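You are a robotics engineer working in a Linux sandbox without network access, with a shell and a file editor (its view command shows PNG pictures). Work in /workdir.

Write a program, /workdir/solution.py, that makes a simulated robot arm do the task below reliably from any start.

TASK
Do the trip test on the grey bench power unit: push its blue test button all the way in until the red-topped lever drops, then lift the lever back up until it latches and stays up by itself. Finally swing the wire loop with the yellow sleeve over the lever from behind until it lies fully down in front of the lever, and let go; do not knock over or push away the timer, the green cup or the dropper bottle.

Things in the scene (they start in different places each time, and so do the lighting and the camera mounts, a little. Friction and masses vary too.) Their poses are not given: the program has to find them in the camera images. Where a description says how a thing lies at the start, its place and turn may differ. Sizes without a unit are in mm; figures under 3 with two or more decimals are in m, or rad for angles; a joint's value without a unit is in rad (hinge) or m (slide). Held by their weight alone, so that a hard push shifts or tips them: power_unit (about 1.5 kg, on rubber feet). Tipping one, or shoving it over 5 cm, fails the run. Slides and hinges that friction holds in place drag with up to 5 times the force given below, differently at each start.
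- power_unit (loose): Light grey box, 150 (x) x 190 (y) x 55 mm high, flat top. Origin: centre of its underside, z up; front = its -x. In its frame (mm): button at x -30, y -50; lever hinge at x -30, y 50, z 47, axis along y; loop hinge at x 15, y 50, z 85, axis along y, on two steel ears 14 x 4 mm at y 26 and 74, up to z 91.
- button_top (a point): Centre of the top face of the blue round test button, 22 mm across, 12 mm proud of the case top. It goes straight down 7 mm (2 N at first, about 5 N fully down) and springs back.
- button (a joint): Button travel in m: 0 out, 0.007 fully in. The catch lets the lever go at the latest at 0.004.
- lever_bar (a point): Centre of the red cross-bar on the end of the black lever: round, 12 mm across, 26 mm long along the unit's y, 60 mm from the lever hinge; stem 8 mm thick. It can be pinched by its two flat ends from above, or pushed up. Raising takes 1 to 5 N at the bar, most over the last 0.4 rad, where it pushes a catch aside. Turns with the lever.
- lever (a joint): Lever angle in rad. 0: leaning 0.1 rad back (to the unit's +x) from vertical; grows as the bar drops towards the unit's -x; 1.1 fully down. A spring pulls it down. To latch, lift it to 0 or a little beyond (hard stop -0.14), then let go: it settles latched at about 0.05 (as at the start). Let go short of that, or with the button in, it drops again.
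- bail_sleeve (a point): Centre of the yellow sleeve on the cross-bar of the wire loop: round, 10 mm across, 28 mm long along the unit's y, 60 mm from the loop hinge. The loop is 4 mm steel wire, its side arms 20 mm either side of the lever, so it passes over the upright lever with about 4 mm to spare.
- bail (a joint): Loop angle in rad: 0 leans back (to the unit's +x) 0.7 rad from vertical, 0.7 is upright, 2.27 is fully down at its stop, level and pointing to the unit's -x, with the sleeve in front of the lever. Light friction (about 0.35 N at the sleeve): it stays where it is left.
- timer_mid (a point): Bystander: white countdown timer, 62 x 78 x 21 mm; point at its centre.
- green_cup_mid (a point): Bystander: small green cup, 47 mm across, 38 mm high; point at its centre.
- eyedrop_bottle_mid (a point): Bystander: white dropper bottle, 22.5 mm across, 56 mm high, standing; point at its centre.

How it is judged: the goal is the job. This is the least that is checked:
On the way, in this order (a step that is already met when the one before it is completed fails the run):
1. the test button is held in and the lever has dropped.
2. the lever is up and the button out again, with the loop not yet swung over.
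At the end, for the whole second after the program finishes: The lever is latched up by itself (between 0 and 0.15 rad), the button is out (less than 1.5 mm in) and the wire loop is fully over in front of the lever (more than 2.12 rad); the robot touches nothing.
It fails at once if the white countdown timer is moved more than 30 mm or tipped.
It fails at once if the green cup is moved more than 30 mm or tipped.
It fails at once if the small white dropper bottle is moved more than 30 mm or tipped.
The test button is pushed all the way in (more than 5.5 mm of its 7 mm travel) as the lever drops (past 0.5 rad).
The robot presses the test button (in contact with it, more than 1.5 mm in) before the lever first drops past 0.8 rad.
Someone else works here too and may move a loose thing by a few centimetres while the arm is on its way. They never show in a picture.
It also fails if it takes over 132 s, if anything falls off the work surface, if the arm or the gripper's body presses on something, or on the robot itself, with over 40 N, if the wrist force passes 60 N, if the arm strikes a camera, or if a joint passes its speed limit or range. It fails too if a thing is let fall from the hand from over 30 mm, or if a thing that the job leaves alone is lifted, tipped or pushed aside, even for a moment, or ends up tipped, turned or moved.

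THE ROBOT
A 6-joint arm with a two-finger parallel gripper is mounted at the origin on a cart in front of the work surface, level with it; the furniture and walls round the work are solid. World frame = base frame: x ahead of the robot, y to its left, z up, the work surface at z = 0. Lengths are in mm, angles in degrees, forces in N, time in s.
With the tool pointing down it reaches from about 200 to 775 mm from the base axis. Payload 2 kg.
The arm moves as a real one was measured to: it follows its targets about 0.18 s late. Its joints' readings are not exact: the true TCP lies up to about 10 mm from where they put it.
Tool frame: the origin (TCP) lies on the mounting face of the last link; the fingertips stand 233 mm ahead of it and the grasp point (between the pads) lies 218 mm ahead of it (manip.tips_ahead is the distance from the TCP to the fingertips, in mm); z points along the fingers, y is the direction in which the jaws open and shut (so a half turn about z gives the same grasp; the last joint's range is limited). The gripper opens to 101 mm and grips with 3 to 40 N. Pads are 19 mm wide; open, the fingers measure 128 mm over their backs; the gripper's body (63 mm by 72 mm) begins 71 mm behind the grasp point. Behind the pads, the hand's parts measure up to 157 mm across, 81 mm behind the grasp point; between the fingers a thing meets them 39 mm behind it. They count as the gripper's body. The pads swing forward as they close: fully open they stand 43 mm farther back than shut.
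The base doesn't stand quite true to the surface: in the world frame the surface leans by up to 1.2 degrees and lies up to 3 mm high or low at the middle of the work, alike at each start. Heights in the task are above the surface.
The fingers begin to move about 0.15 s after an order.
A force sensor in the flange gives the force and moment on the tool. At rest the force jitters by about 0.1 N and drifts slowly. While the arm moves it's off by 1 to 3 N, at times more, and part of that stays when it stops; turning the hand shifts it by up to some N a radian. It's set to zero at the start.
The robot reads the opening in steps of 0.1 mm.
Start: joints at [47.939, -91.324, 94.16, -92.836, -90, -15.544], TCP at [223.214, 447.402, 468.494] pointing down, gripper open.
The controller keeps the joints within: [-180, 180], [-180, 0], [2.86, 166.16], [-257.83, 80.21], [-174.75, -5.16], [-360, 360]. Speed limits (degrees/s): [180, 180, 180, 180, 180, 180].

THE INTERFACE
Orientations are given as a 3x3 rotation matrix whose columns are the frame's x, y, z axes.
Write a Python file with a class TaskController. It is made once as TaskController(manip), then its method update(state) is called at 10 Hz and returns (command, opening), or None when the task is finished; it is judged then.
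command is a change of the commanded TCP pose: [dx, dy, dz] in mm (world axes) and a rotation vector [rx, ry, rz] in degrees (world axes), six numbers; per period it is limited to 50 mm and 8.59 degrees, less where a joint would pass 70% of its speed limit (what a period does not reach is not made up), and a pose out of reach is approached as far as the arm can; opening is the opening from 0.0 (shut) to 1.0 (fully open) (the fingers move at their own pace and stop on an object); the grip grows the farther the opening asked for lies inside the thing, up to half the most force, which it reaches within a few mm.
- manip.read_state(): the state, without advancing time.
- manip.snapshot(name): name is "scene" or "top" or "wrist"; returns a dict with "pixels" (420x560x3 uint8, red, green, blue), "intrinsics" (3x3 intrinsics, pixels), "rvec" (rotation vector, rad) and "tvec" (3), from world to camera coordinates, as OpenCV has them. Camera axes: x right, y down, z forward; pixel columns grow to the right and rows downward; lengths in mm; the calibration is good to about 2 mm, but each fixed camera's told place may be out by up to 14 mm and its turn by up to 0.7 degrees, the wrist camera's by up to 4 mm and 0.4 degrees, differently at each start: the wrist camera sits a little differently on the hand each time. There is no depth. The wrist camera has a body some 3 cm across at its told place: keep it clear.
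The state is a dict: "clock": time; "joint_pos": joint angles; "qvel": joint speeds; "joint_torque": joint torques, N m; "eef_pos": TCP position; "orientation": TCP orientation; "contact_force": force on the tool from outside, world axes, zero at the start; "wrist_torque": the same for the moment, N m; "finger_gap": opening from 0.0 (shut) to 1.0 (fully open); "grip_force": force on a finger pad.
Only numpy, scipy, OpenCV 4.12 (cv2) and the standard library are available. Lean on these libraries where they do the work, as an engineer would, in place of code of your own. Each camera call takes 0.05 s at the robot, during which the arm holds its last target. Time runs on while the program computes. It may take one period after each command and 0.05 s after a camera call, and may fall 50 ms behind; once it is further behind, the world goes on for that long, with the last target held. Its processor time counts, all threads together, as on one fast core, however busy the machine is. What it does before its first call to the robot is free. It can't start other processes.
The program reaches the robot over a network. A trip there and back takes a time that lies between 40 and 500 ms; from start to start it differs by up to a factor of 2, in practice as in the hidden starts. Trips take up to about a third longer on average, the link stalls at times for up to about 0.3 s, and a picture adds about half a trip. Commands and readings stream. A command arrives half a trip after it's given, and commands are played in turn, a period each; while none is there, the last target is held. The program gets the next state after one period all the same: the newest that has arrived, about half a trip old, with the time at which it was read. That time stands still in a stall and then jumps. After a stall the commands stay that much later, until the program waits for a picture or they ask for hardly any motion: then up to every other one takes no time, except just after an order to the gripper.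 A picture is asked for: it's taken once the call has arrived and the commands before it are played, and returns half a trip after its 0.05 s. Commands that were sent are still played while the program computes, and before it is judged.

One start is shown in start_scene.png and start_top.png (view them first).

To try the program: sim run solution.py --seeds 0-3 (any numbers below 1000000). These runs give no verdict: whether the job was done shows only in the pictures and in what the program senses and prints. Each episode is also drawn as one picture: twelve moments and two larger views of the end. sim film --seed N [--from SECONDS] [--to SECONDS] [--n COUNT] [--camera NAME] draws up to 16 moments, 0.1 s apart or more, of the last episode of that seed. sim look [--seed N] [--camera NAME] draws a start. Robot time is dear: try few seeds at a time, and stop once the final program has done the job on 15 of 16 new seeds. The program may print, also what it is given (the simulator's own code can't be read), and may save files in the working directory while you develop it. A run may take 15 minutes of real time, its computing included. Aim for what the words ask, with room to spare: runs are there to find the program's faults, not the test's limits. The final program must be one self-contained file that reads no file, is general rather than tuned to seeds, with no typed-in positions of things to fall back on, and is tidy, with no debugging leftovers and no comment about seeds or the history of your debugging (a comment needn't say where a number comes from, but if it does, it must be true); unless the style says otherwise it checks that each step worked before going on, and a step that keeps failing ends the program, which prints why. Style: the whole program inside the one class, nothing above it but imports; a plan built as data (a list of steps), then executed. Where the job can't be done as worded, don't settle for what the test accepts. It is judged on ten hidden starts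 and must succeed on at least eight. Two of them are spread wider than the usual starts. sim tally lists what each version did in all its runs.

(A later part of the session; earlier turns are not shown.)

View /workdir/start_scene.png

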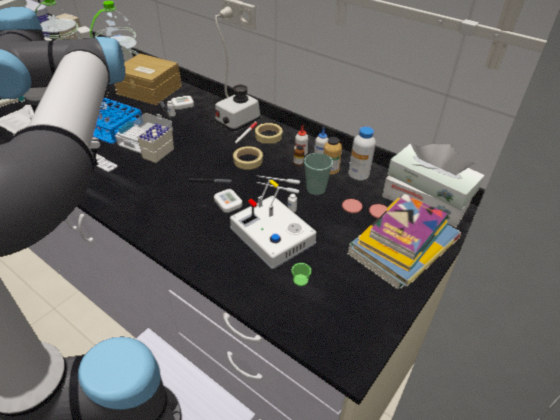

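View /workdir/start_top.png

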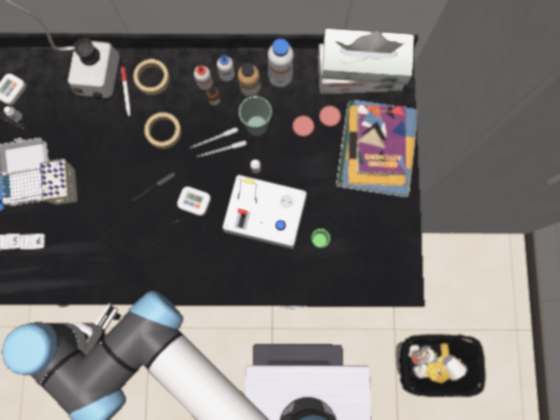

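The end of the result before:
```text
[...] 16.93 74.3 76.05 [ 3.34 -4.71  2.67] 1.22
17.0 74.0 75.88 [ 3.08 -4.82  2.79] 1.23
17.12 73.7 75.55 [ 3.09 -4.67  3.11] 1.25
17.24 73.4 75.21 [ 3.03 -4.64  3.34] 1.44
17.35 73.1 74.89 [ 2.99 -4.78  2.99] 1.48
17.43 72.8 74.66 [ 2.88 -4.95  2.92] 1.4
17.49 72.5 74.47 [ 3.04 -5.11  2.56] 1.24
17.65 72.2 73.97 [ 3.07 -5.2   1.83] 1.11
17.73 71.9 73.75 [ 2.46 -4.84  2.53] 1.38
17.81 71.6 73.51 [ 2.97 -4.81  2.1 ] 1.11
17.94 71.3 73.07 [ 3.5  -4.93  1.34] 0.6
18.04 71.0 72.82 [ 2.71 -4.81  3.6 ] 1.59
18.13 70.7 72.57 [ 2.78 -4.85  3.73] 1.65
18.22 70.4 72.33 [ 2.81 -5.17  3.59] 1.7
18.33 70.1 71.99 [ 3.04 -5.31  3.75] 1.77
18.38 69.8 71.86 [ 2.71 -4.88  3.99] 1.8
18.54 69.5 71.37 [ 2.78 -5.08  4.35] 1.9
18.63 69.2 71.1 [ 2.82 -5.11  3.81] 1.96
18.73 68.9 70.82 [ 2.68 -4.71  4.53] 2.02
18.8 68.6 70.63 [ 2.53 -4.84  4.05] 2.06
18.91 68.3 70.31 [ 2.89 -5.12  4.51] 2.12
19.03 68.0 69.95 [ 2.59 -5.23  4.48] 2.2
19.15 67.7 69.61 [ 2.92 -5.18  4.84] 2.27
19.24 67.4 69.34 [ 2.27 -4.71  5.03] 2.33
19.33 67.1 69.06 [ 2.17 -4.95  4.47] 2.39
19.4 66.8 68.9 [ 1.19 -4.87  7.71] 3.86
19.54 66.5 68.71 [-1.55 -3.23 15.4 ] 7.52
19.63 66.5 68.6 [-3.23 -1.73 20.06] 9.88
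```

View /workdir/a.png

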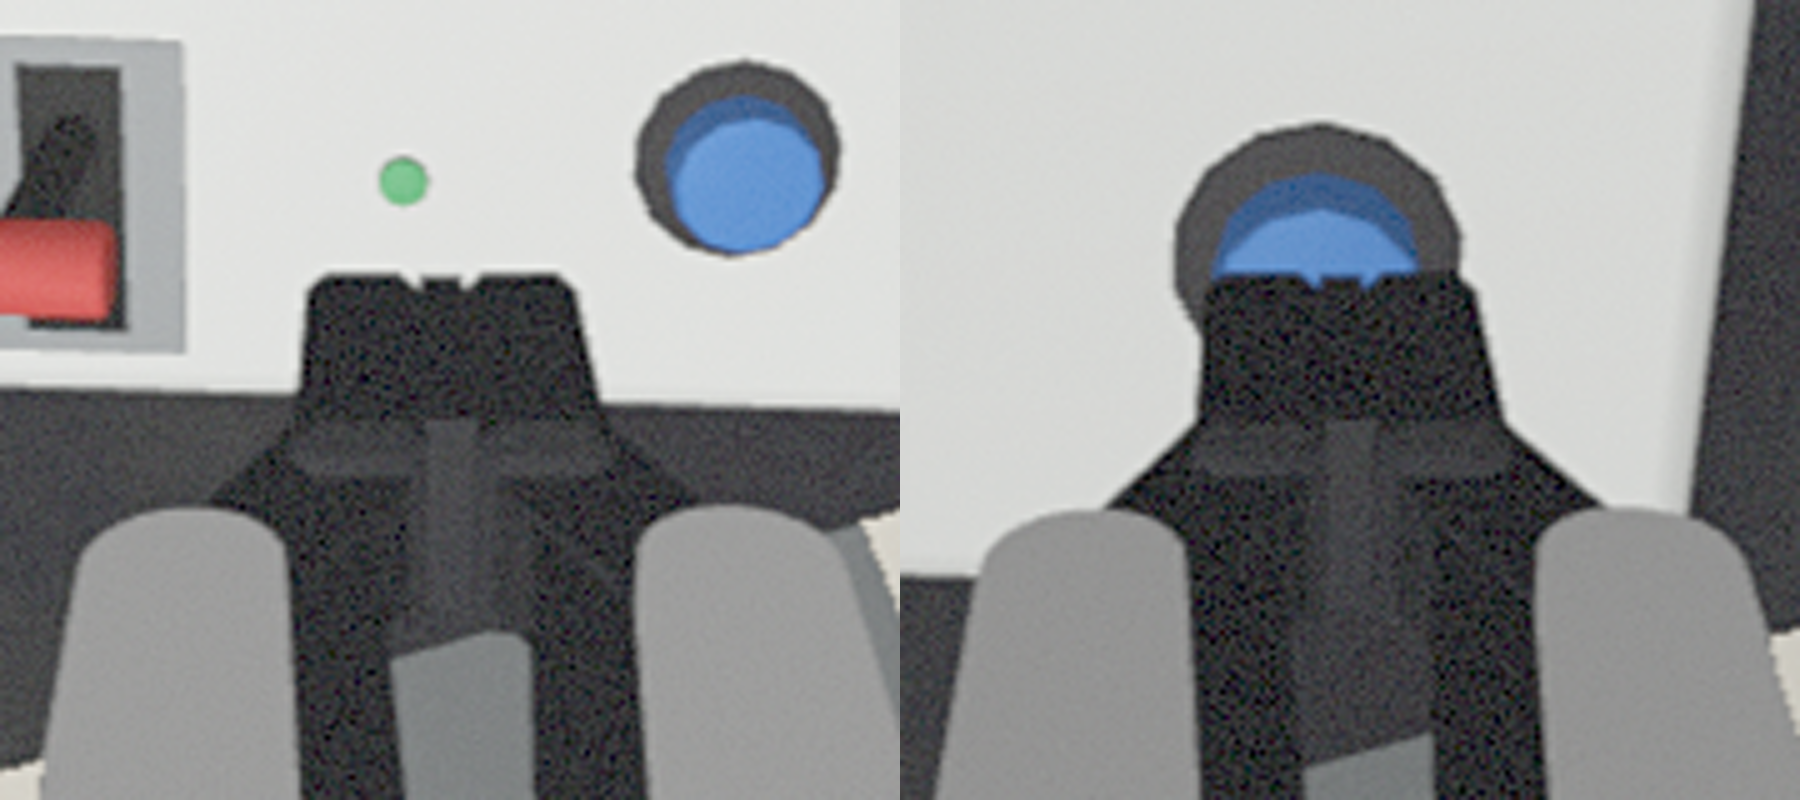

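```bash
cd /workdir; cat > solution.py <<'E'
import cv2
import numpy as np
from scipy.ndimage import map_coordinates
from scipy.optimize import least_squares
from scipy.spatial.transform import Rotation


class TaskController:
    """Trip test on the power unit, done with the shut fingers as a pushing tool.

    Lengths are in mm, angles in rad, forces in N. Points are in the unit's
    frame unless named otherwise. Actions are generators that yield one command
    per period and raise RuntimeError when something is not as it should be.
    """

    # The power unit.
    CASE = np.array([75.0, 95.0, 55.0])  # half length, half width, height
    CASE_ROUNDING = 4.0
    BUTTON = np.array([-30.0, -50.0, 67.0])
    BUTTON_TRAVEL = 7.0
    ARM = 60.0  # from the hinge to the bar, and to the sleeve
    LEVER_HINGE = np.array([-30.0, 50.0, 47.0])
    LEVER_LEAN, LEVER_LATCHED, LEVER_DOWN, LEVER_STOP = 0.1, 0.05, 1.1, -0.14
    BAR_RADIUS = 6.0
    LOOP_HINGE = np.array([15.0, 50.0, 85.0])
    LOOP_LEAN, LOOP_DOWN = 0.7, 2.27
    SLEEVE_RADIUS = 5.0

    # The hand.
    HAND_DOWN = np.diag([1.0, -1.0, -1.0])
    FINGER_HALF_WIDTH = 9.5
    TIP_EDGE = 8.0  # tool x of the fingertip edge that the wrist camera sees in outline

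    # Places for the fingertips.
    CLEAR_HEIGHT = 170.0
    FIRST_VIEW = np.array([-30.0, -10.0, 230.0])
    VIEW = np.array([-30.0, -35.0, 175.0])
    FINGER_VIEW = np.array([15.0, -15.0, 170.0])
    LOOP_HANDOVER = 1.5  # loop angle at which pushing from behind gives way to pressing down

    PERIOD = 0.1
    TRAVEL_SPEED = 200.0
    ATTEMPTS = 3
    DEADLINE = 120.0

    def __init__(self, manip):
        self.manip = manip
        self.state = manip.read_state()
        self.tcp = np.array(self.state["eef_pos"], float)  # as commanded
        self.hand = np.array(self.state["orientation"], float)
        self.origin = self.axes = None  # the unit's pose in the world
        self.lever = self.loop = None  # angles as last seen
        self.camera_shift = np.zeros(3)  # wrist camera's true less told place, tool frame
        self.tip_ray = None  # from the wrist camera to the fingertips, tool frame
        self.lift_angle = self.LEVER_STOP / 2
        plan = [
            ("find the unit", self.find_unit, None),
            ("calibrate the wrist camera", self.calibrate_camera, self.ready_for_test),
            ("press the test button", self.press_button, self.lever_dropped),
            ("lift the lever", self.lift_lever, self.lever_latched),
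            ("swing the loop forward", self.swing_loop, self.loop_forward),
            ("press the loop down", self.press_loop, self.job_done),
        ]
        self.commands = self.execute(plan)

    def update(self, state):
        self.state = state
        return next(self.commands, None)

    def execute(self, plan):
        """Run each step, look at the result, and retry a step that did not work."""
        for name, action, check in plan:
            for attempt in range(1, self.ATTEMPTS + 1):
                if self.state["clock"] > self.DEADLINE:
                    print(f"Stopped: no time left to {name}.")
                    return
                problem = yield from self.attempt(action, check)
                if problem is None:
                    print(f"{self.state['clock']:5.1f} s  {name}: done")
                    break
                print(f"{self.state['clock']:5.1f} s  {name}, attempt {attempt}: {problem}")
            else:
                print(f"Stopped: could not {name}: {problem}.")
                return

    def attempt(self, action, check):
        """One try at a step; returns what went wrong, or None."""
        problem = None
        for part in (action, self.inspect):
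            try:
                yield from part()
            except RuntimeError as error:
                problem = problem or str(error)
        if problem is None and check is not None and not check():
            problem = f"the lever is at {self.lever:.2f} rad and the loop at {self.loop:.2f} rad"
        return problem

    # ------------------------------------------------------------------ checks

    def ready_for_test(self):
        return self.lever_latched() and self.loop < self.LOOP_LEAN

    def lever_dropped(self):
        return self.lever > 0.8

    def lever_latched(self):
        return self.lever < 0.25

    def loop_forward(self):
        return self.loop > self.LOOP_HANDOVER - 0.2

    def job_done(self):
        return self.lever_latched() and self.loop > self.LOOP_DOWN - 0.12

    # ------------------------------------------------------------------- steps

    def find_unit(self):
        """Spot the unit from the top camera, then from well above it with the wrist camera."""
        self.origin, self.axes = self.spot_unit(self.picture("top"))
        yield from self.move(self.FIRST_VIEW, 300.0)
        yield from self.settle()
        self.origin, self.axes = self.spot_unit(self.picture("wrist"))

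    def calibrate_camera(self):
        """Shift the wrist camera's told place so that the fingertips appear where they are."""
        yield from self.move(self.FINGER_VIEW)
        yield from self.settle()
        view = self.picture("wrist")
        tip = self.tcp + self.hand @ [self.TIP_EDGE, 0.0, self.manip.tips_ahead]
        ray = self.rays(view, self.fingertip_pixel(view, self.project(view, tip)))
        miss = tip - view["centre"]
        miss -= ray * (miss @ ray)
        if np.linalg.norm(miss) > 10.0:
            raise RuntimeError("the fingertips are not where the camera should see them")
        self.camera_shift += self.hand.T @ miss
        self.tip_ray = self.hand.T @ ray
        self.dbg("shift", self.camera_shift)

    def press_button(self):
        """Feel for the button's top, then push it home in one brisk stroke."""
        yield from self.stage(self.BUTTON + [0.0, 0.0, 50.0])
        yield from self.move(self.BUTTON + [0.0, 0.0, 5.0], 80.0)
        touch = yield from self.feel_down(11.0, 1.2)
        if touch is None:
            raise RuntimeError("the button was not felt")
        top = np.r_[self.BUTTON[:2], touch]
        self.dbg("touch", touch - self.BUTTON[2])
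        yield from self.move(top + [0.0, 0.0, 2.0], 20.0)
        yield from self.settle()
        rest = yield from self.mean_force()
        for beyond in (0.8, 1.3, 1.8):
            yield self.command(top - [0.0, 0.0, self.BUTTON_TRAVEL + beyond])
            yield from self.hold(6)
            yield from self.settle(beyond + 0.3)
            push = (yield from self.mean_force())[2] - rest[2]
            self.dbg("push", push)
            if push > 8.0:
                break
        else:
            raise RuntimeError("the button's stop was not felt")
        # What the touch shows the camera had wrong lies along its line of sight.
        ray = self.axes.T @ self.hand @ self.tip_ray
        self.camera_shift += self.tip_ray * (touch - self.BUTTON[2]) / ray[2]

    def lift_lever(self):
        """Push the bar up its arc from the front, to between the latch and the hard stop."""
        angles = np.linspace(self.LEVER_DOWN, self.lift_angle, 30)
        self.lift_angle -= 0.04  # a retry goes a little farther
        path = self.bar(angles) - [self.BAR_RADIUS + self.FINGER_HALF_WIDTH, 0.0, 0.0]
        # The fingers rise faster than the bar at first, so that friction helps to lift it.
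        path[:, 2] -= np.interp(angles, [0.0, 0.6, self.LEVER_DOWN], [9.0, 11.0, 18.0])
        start = path[0] - [8.0, 0.0, 0.0]
        yield from self.stage(np.r_[start[:2], 120.0])
        yield from self.move(start, 80.0)
        yield from self.push([start, *path[:-4]], 22.0)
        yield from self.push(path[-4:], 6.0, settle=False)
        yield from self.settle(1.0)
        yield from self.move(path[-1] - [15.0, 0.0, 0.0], 25.0)

    def swing_loop(self):
        """Push the sleeve from behind, over the top and on until it is above the lever."""
        angles = np.linspace(self.loop, self.LOOP_HANDOVER, 30)
        path = self.sleeve(angles) + [self.SLEEVE_RADIUS + self.FINGER_HALF_WIDTH, 0.0, 0.0]
        # The fingers rise with the sleeve, then sink with it, but stay above the lever.
        path[:, 2] -= np.interp(angles, [0.0, 0.7, 1.1, self.LOOP_HANDOVER], [13.0, 7.0, 6.0, 7.0])
        start = path[0] + [9.0, 0.0, 0.0]
        yield from self.stage(np.r_[start[:2], self.CLEAR_HEIGHT])
        yield from self.move(start, 80.0)
        yield from self.push([start, *path], 28.0)
        yield from self.move(path[-1] + [6.0, 0.0, 4.0], 30.0)

    def press_loop(self):
        """Ride the sleeve down its arc under the fingertips until its stop is felt."""
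        angles = np.linspace(min(self.loop, self.LOOP_DOWN - 0.3) - 0.1, self.LOOP_DOWN - 0.06, 20)
        path = self.sleeve(angles) + [0.0, 0.0, self.SLEEVE_RADIUS]
        # The fingers slide forward on the sleeve: friction helps, and they clear the lever.
        path[:, 0] += np.interp(angles, [1.3, 1.85], [3.0, -5.0])
        yield from self.stage(path[0] + [0.0, 0.0, 12.0])
        yield from self.push(path, 18.0)
        touch = yield from self.feel_down(9.0, 3.0)
        self.dbg("loop stop", touch)
        if touch is None:
            raise RuntimeError("the loop's stop was not felt")

    def inspect(self):
        """Rise clear, go to the viewing place, and measure the unit, its lever and its loop."""
        if self.origin is None:
            raise RuntimeError("the unit has not been found")
        for _ in range(3):
            yield from self.travel(self.VIEW)
            view = self.picture("wrist")
            self.origin, self.axes = self.spot_unit(view)
            if np.linalg.norm((self.tips() - self.VIEW)[:2]) < 18.0:
                self.fit_case(view)
                self.lever = self.read_angle(view, "red", self.bar, self.LEVER_STOP, self.LEVER_DOWN)
                self.loop = self.read_angle(view, "yellow", self.sleeve, -0.2, self.LOOP_DOWN + 0.1)
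                self.dbg("seen", self.origin, Rotation.from_matrix(self.axes).as_euler("xyz", degrees=True), self.lever, self.loop)
                return
        raise RuntimeError("the unit does not stay in view")

    def stage(self, point):
        """Go to where an action starts and make sure that the unit is still in its place."""
        yield from self.travel(point)
        view = self.picture("wrist")
        offsets = [np.linalg.norm((self.to_unit(p) - self.BUTTON)[:2]) for p in self.on_plane(
            view, self.blobs(view, "blue"), self.to_world(self.BUTTON)[2])]
        self.dbg("glance", min(offsets, default=np.inf))
        if min(offsets, default=np.inf) > 6.0:
            raise RuntimeError("the unit has been moved")

    # ------------------------------------------------------------------ motion

    def command(self, point):
        """One period's command towards a fingertip point, with the hand square to the unit."""
        hand = self.axes @ self.HAND_DOWN
        return self.command_pose(self.to_world(point) - hand[:, 2] * self.manip.tips_ahead, hand)

    def command_pose(self, tcp, hand):
        turn = Rotation.from_matrix(hand @ self.hand.T).as_rotvec(degrees=True)
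        change = np.r_[tcp - self.tcp, turn]
        self.tcp, self.hand = tcp, hand
        return change, 0.0

    def hold(self, periods):
        for _ in range(periods):
            yield self.command_pose(self.tcp, self.hand)

    def move(self, point, speed=TRAVEL_SPEED):
        """Straight move with a smooth start and stop; speed is the peak."""
        hand = self.axes @ self.HAND_DOWN
        tcp_from, hand_from = self.tcp, self.hand
        shift = self.to_world(point) - hand[:, 2] * self.manip.tips_ahead - tcp_from
        turn = Rotation.from_matrix(hand @ hand_from.T).as_rotvec()
        duration = 1.5 * max(np.linalg.norm(shift) / speed, np.linalg.norm(turn) / 0.9)
        for t in np.linspace(0.0, 1.0, int(duration / self.PERIOD) + 3)[1:]:
            share = t * t * (3.0 - 2.0 * t)
            yield self.command_pose(tcp_from + share * shift,
                                    Rotation.from_rotvec(share * turn).as_matrix() @ hand_from)

    def travel(self, point):
        """Go to a point up, across and down, clear of the lever and the loop, and settle."""
        here = self.tips()
        if here[2] < self.CLEAR_HEIGHT - 5.0:
            yield from self.move(np.r_[here[:2], self.CLEAR_HEIGHT])
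        yield from self.move(np.r_[point[:2], max(point[2], self.CLEAR_HEIGHT)])
        if point[2] < self.CLEAR_HEIGHT:
            yield from self.move(point, 150.0)
        yield from self.settle()

    def settle(self, tolerance=0.3):
        """Wait until the readings show the arm at its target."""
        for _ in range(30):
            yield from self.hold(1)
            if np.linalg.norm(self.state["eef_pos"] - self.tcp) < tolerance:
                return
        self.tcp = np.array(self.state["eef_pos"], float)
        self.hand = np.array(self.state["orientation"], float)
        raise RuntimeError("the arm does not reach its target")

    def mean_force(self):
        """The force on the tool along the unit's axes, averaged while the arm holds."""
        samples = []
        for _ in range(3):
            yield from self.hold(1)
            samples.append(self.state["contact_force"])
        return self.axes.T @ np.mean(samples, axis=0)

    def push(self, path, speed, settle=True):
        """Follow a path at an even speed; back off along it if something jams."""
        if settle:
            yield from self.settle()
            self.rest = yield from self.mean_force()
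        path = np.vstack([self.tips(), path])
        along = np.r_[0.0, np.cumsum(np.linalg.norm(np.diff(path, axis=0), axis=1))]
        stops = np.linspace(0.0, along[-1], int(along[-1] / (speed * self.PERIOD)) + 2)
        points = np.column_stack([np.interp(stops, along, axis) for axis in path.T])
        for i, point in enumerate(points):
            yield self.command(point)
            force = self.axes.T @ self.state["contact_force"] - self.rest
            self.dbg("  f", self.tips(self.state["eef_pos"]), force, self.state["grip_force"], level=2)
            if np.linalg.norm(force) > 14.0:
                for back in points[i::-2][:8]:
                    yield self.command(back)
                raise RuntimeError("the push met too much resistance")

    def feel_down(self, reach, threshold):
        """Creep down until the force rises; returns the fingertips' height there, or None.

        The target never leads the reported position by much, which bounds the
        overshoot however late the readings come.
        """
        yield from self.settle()
        rest = yield from self.mean_force()
        pad_rest = self.state["grip_force"]
        point = self.tips()
        floor = point[2] - reach
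        free = point[2]
        for _ in range(150):
            height = self.tips(self.state["eef_pos"])[2]
            rise = (self.axes.T @ self.state["contact_force"] - rest)[2]
            self.dbg("  t", height, point[2], rise, self.state["grip_force"], level=2)
            if rise > threshold and self.state["grip_force"] - pad_rest > threshold / 4:
                return (height + free) / 2
            if height < floor + 0.2:
                break
            free = height
            point[2] = max(point[2] - 0.25, height - 1.3, floor)
            yield self.command(point)
        return None

    # ---------------------------------------------------------------- geometry

    def to_world(self, points):
        return np.asarray(points) @ self.axes.T + self.origin

    def to_unit(self, points):
        return (np.asarray(points) - self.origin) @ self.axes

    def tips(self, tcp=None):
        """Where the fingertips are for a TCP position, by default the commanded one."""
        tcp = self.tcp if tcp is None else tcp
        return self.to_unit(tcp + self.hand[:, 2] * self.manip.tips_ahead)

    def on_arc(self, hinge, lean):
        return hinge + self.ARM * np.stack([np.sin(lean), 0.0 * lean, np.cos(lean)], axis=-1)

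    def bar(self, angle):
        return self.on_arc(self.LEVER_HINGE, self.LEVER_LEAN - angle)

    def sleeve(self, angle):
        return self.on_arc(self.LOOP_HINGE, self.LOOP_LEAN - angle)

    # ------------------------------------------------------------------ vision

    def picture(self, camera):
        shot = self.manip.snapshot(camera)
        rotation = Rotation.from_rotvec(np.ravel(shot["rvec"])).as_matrix()
        centre = -rotation.T @ np.ravel(shot["tvec"])
        if camera == "wrist":
            centre = centre + self.hand @ self.camera_shift
        rgb = cv2.GaussianBlur(shot["pixels"], (0, 0), 0.6)
        self.dbgpic(camera, shot)
        return {"centre": centre, "matrix": shot["intrinsics"] @ rotation,
                "hsv": cv2.cvtColor(rgb, cv2.COLOR_RGB2HSV),
                "grey": rgb.min(axis=2).astype(np.float32)}

    @staticmethod
    def project(view, points):
        pixels = (points - view["centre"]) @ view["matrix"].T
        return pixels[..., :2] / pixels[..., 2:]

    @staticmethod
    def rays(view, pixels):
        rays = np.insert(pixels, 2, 1.0, axis=-1) @ np.linalg.inv(view["matrix"]).T
        return rays / np.linalg.norm(rays, axis=-1, keepdims=True)

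    def on_plane(self, view, pixels, height):
        """World points at a given height that appear at these pixels."""
        rays = self.rays(view, pixels)
        return view["centre"] + rays * (height - view["centre"][2]) / rays[..., 2:]

    @staticmethod
    def grey_at(view, pixels):
        return map_coordinates(view["grey"], [pixels[..., 1], pixels[..., 0]], order=1, cval=np.nan)

    @staticmethod
    def blobs(view, colour):
        """Centres of the patches of a colour, largest first."""
        first, last = {"blue": (100, 125), "red": (170, 188), "yellow": (19, 35)}[colour]
        hue, saturation, value = cv2.split(view["hsv"])
        mask = ((hue.astype(int) - first) % 180 <= last - first) & (saturation > 110) & (value > 65)
        _, _, stats, centres = cv2.connectedComponentsWithStats(mask.astype(np.uint8))
        areas = stats[1:, cv2.CC_STAT_AREA]
        order = np.argsort(-areas)[:25]
        return centres[1:][order[areas[order] >= 6]]

    def spot_unit(self, view):
        """Rough pose: the blue and red patches that best place the light case on the dark bench."""
        level = 0.0 if self.origin is None else self.origin[2]
        guesses = []
        for button in self.on_plane(view, self.blobs(view, "blue"), level + self.BUTTON[2]):
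            turns = [] if self.axes is None else [self.axes]
            for angle in (self.LEVER_LATCHED, self.LEVER_DOWN):
                bar = self.bar(angle)
                model = (bar - self.BUTTON)[:2]
                for seen in (self.on_plane(view, self.blobs(view, "red"), level + bar[2]) - button)[:, :2]:
                    if abs(np.linalg.norm(seen) - np.linalg.norm(model)) < 15.0:
                        yaw = np.arctan2(seen[1], seen[0]) - np.arctan2(model[1], model[0])
                        turns.append(Rotation.from_euler("z", yaw).as_matrix())
            guesses += [(button - axes @ self.BUTTON, axes) for axes in turns]
        scores = [self.case_contrast(view, *guess) for guess in guesses]
        self.dbg("spot", np.sort(scores)[::-1][:3], level=2)
        if max(scores, default=0.0) < 0.45:
            raise RuntimeError("the power unit is not in the picture")
        return guesses[int(np.argmax(scores))]

    def outline(self, inset, count):
        """Points along the four sides of the case top, and each side's outward normal."""
        normals = np.repeat([[1.0, 0, 0], [0, 1.0, 0], [-1.0, 0, 0], [0, -1.0, 0]], count, axis=0)
        spread = np.tile(np.linspace(-0.85, 0.85, count), 4)[:, None]
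        points = (normals + spread * np.cross([0.0, 0.0, 1.0], normals)) * (self.CASE - inset)
        return points + [0.0, 0.0, self.CASE[2]], normals

    def case_contrast(self, view, origin, axes):
        """Share of the outline that is light just inside and dark just outside."""
        inside, outside = (
            self.grey_at(view, self.project(view, self.outline(inset, 12)[0] @ axes.T + origin))
            for inset in (9.0, -12.0))
        return np.mean((inside > 80.0) & (outside < 0.5 * inside))

    def fit_case(self, view):
        """Refine the pose so that the lines of sight to the outline graze the rounded edges."""
        cores, normals = self.outline(self.CASE_ROUNDING, 40)
        cores[:, 2] -= self.CASE_ROUNDING
        sides = np.cross([0.0, 0.0, 1.0], normals)
        for search in (14.0, 6.0, 3.0):
            rim = cores + self.CASE_ROUNDING * normals
            pixels = self.project(view, self.to_world(rim))
            outward = self.project(view, self.to_world(rim + normals)) - pixels
            outward /= np.linalg.norm(outward, axis=1, keepdims=True)
            steps = np.arange(-search, search + 0.1, 0.25)
            scans = pixels[:, None] + steps[:, None] * outward[:, None]
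            profiles = np.log(self.grey_at(view, scans) + 40.0)
            fall = np.nan_to_num(profiles[:, :-6] - profiles[:, 6:])
            found = fall.max(axis=1) > 0.25
            edges = scans[np.arange(len(scans)), fall.argmax(axis=1) + 3][found]
            if found.reshape(4, -1).sum(axis=1).min() < 8:
                raise RuntimeError("a side of the case cannot be made out")
            rays = self.rays(view, edges)

            def pose(change):
                return self.origin + change[:3], self.axes @ Rotation.from_rotvec(change[3:]).as_matrix()

            def misses(change):
                origin, axes = pose(change)
                across = np.cross(rays @ axes, sides[found])
                across /= np.linalg.norm(across, axis=1, keepdims=True)
                reach = (view["centre"] - origin) @ axes - cores[found]
                return np.sum(reach * across, axis=1) - self.CASE_ROUNDING

            fit = least_squares(misses, np.zeros(6), loss="cauchy", f_scale=search / 10.0,
                                x_scale=[1.0, 1.0, 1.0, 0.01, 0.01, 0.01], max_nfev=20)
            self.origin, self.axes = pose(fit.x)
        self.dbg("fit", np.sum(np.abs(fit.fun) < 1.0), np.median(np.abs(fit.fun)))
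        if np.sum(np.abs(fit.fun) < 1.0) < len(cores) / 2 or self.axes[2, 2] < np.cos(0.08):
            raise RuntimeError("the case's outline does not fit")

    def read_angle(self, view, colour, point_at, low, high):
        """The hinge angle that puts a part on its patch of colour."""
        angles = np.arange(low, high, 0.005)
        track = self.project(view, self.to_world(point_at(angles)))
        for centre in self.blobs(view, colour):
            distances = np.linalg.norm(track - centre, axis=1)
            if distances.min() < 15.0:
                self.dbg(colour, distances.min(), level=2)
                return angles[distances.argmin()]
        raise RuntimeError(f"the {colour} part cannot be seen")

    def fingertip_pixel(self, view, expected):
        """Middle of the shut fingers' end, which shows black against the case."""
        left, top = np.round(expected).astype(int) - [55, 25]
        window = view["grey"][top:top + 50, left:left + 110]
        dark = window < (np.percentile(window, 80) + np.percentile(window, 5)) / 2
        _, labels = cv2.connectedComponents(dark.astype(np.uint8))
        fingers = dark & (labels == labels[-1, 55])
        rows = np.flatnonzero(fingers.sum(axis=1) > 25)
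        if len(rows) == 0 or not 0 < rows[0] < 42:
            raise RuntimeError("the fingertips cannot be made out")
        columns = np.nonzero(fingers[rows[0] + 3:rows[0] + 7])[1]
        if not 40 < np.ptp(columns) < 70:
            raise RuntimeError("the fingertips cannot be made out")
        return np.array([left + columns.mean(), top + rows[0] - 0.5])

    # DEBUG
    LEVEL = 2
    def dbg(self, *a, level=1):
        if level <= self.LEVEL:
            print(f"   [{self.state['clock']:.1f}]", *[x if isinstance(x, str) or x is None else np.round(x, 2) for x in a])

    def dbgpic(self, camera, shot):
        import pickle, os
        if not hasattr(self, "tag"):
            self.tag = "%d" % abs(shot["tvec"][0] * 1000); self.npic = 0; print("tag", self.tag)
        self.npic += 1
        if hasattr(self.manip, "offline"): return
        pickle.dump((camera, shot, self.state, self.tcp, self.hand, self.camera_shift), open(f"d/{self.tag}_{self.npic:02d}.pkl", "wb"))
E
mkdir -p d
cat > off.py <<'E'
import pickle,numpy as np,time
from solution import *
L,P=pickle.load(open('probe_454.pkl','rb'))
class M:
    tips_ahead=233.5; offline=1
    def read_state(s): return s.d['st']
    def snapshot(s,n): return s.d
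m=M()
for r in (3,4,5,6):
  TaskController.CASE_ROUNDING=r; TaskController.LEVEL=1+(r==4);print('R',r)
  for i in (0,1,2,3,4,7):
    m.d=P[i]; c=TaskController(m); t=time.time(); v=c.picture(m.d['name'])
    c.origin,c.axes=c.spot_unit(v)
    if i:
        c.fit_case(v)
        print(i,c.origin.round(1),Rotation.from_matrix(c.axes).as_euler('xyz',degrees=True).round(2),c.to_world(c.BUTTON).round(1),c.read_angle(v,'red',c.bar,-.14,1.2).round(2),c.read_angle(v,'yellow',c.sleeve,-.2,2.3).round(2),(c.blobs(v,'blue')[0]-c.project(v,c.to_world(c.BUTTON))).round(1),round(time.time()-t,3))
    if i==3:
        e=c.project(v,c.tcp+c.hand@[8,0,233.5]); print(e)
E
python3 off.py
```

```text
R 3
tag 107769
tag 119653
   [5.3] fit 156 0.17
1 [458.3 -61.7   8.9] [ -0.1    1.38 -20.78] [414.  -98.3  76.7] 0.12 0.4 [-1.2  0.3] 0.03
tag 95000
   [7.2] fit 157 0.15
2 [458.1 -62.    8.1] [ -0.1    0.36 -20.75] [412.8 -98.1  75.3] 0.09 0.35 [-1.1 -0.8] 0.027
tag 93425
   [9.4] fit 145 0.14
3 [458.2 -62.    8. ] [ -0.15   0.26 -20.74] [412.8 -98.1  75.3] 0.09 0.35 [-1.  -0.9] 0.027
[283.56280372 221.93623121]
tag 43406
   [11.6] fit 140 0.08
4 [457.7 -62.4   7.9] [-1.000e-02 -5.300e-01 -2.077e+01] [411.4 -98.2  74.6] 0.06 0.31 [-0.3 -1.1] 0.028
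tag 93425
   [25.6] fit 155 0.14
7 [458.1 -61.9   8.1] [ -0.1    0.38 -20.74] [412.8 -98.1  75.4] 1.1 0.35 [-1.1 -0.9] 0.026
R 4
tag 107769
   [0.4] spot [1.   0.4  0.02]
tag 119653
   [5.3] spot [1.   0.42]
   [5.3] fit 157 0.22
   [5.3] red 1.15
   [5.3] yellow 0.95
1 [458.3 -61.7   9.7] [ -0.11   1.37 -20.74] [414.1 -98.3  77.5] 0.11 0.39 [-1.4 -0. ] 0.029
tag 95000
   [7.2] spot [1.   0.46]
   [7.2] fit 157 0.11
   [7.2] red 0.7
   [7.2] yellow 1.82
2 [458.2 -62.    8.9] [ -0.05   0.29 -20.75] [412.8 -98.2  76.1] 0.09 0.35 [-1.4 -1.3] 0.027
tag 93425
   [9.4] spot [0.94 0.48]
   [9.4] fit 145 0.15
   [9.4] red 0.43
   [9.4] yellow 2.02
3 [458.2 -62.    8.8] [ -0.07   0.26 -20.76] [412.8 -98.2  76. ] 0.08 0.35 [-1.3 -1.3] 0.028
[283.56280372 221.93623121]
tag 43406
   [11.6] spot [0.69 0.38]
   [11.6] fit 140 0.09
   [11.6] red 1.36
   [11.6] yellow 5.21
4 [457.7 -62.4   8.6] [ 2.000e-02 -5.100e-01 -2.075e+01] [411.4 -98.3  75.4] 0.06 0.31 [-0.4 -1.4] 0.028
tag 93425
   [25.6] spot [1.  0.4]
   [25.6] fit 156 0.13
   [25.6] red 1.59
   [25.6] yellow 1.72
7 [458.2 -62.    8.9] [ -0.13   0.3  -20.75] [412.8 -98.1  76.2] 1.1 0.35 [-1.2 -1.3] 0.027
R 5
tag 107769
tag 119653
   [5.3] fit 157 0.13
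1 [458.4 -61.8  10.6] [ -0.14   1.24 -20.77] [414.1 -98.2  78.3] 0.1 0.39 [-1.4 -0.5] 0.027
tag 95000
   [7.2] fit 157 0.13
2 [458.3 -62.    9.7] [ -0.03   0.26 -20.77] [412.8 -98.2  76.9] 0.08 0.34 [-1.6 -1.7] 0.026
tag 93425
   [9.4] fit 145 0.14
3 [458.3 -62.    9.6] [ -0.1    0.23 -20.75] [412.8 -98.1  76.8] 0.08 0.34 [-1.4 -1.6] 0.027
[283.56280372 221.93623121]
tag 43406
   [11.6] fit 140 0.09
4 [457.7 -62.4   9.5] [  0.    -0.51 -20.76] [411.4 -98.3  76.2] 0.06 0.31 [-0.4 -1.8] 0.029
tag 93425
   [25.6] fit 156 0.14
7 [458.2 -62.    9.7] [ -0.19   0.29 -20.79] [412.8 -98.   77. ] 1.11 0.34 [-1.3 -1.8] 0.026
R 6
tag 107769
tag 119653
   [5.3] fit 157 0.22
1 [458.4 -61.7  11.3] [ -0.14   1.32 -20.78] [414.1 -98.2  79.1] 0.1 0.39 [-1.6 -0.8] 0.027
tag 95000
   [7.2] fit 157 0.12
2 [458.2 -62.   10.5] [ -0.12   0.32 -20.73] [412.8 -98.1  77.7] 0.07 0.34 [-1.7 -2. ] 0.028
tag 93425
   [9.4] fit 144 0.12
3 [458.3 -62.   10.5] [ 1.000e-02  1.800e-01 -2.075e+01] [412.8 -98.2  77.6] 0.07 0.34 [-1.7 -2. ] 0.028
[283.56280372 221.93623121]
tag 43406
   [11.6] fit 140 0.1
4 [457.7 -62.4  10.3] [-1.000e-02 -5.200e-01 -2.075e+01] [411.4 -98.3  77. ] 0.05 0.31 [-0.4 -2.2] 0.03
tag 93425
   [25.6] fit 154 0.12
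7 [458.2 -62.   10.5] [ -0.17   0.26 -20.76] [412.8 -98.   77.8] 1.11 0.34 [-1.5 -2.2] 0.028
```

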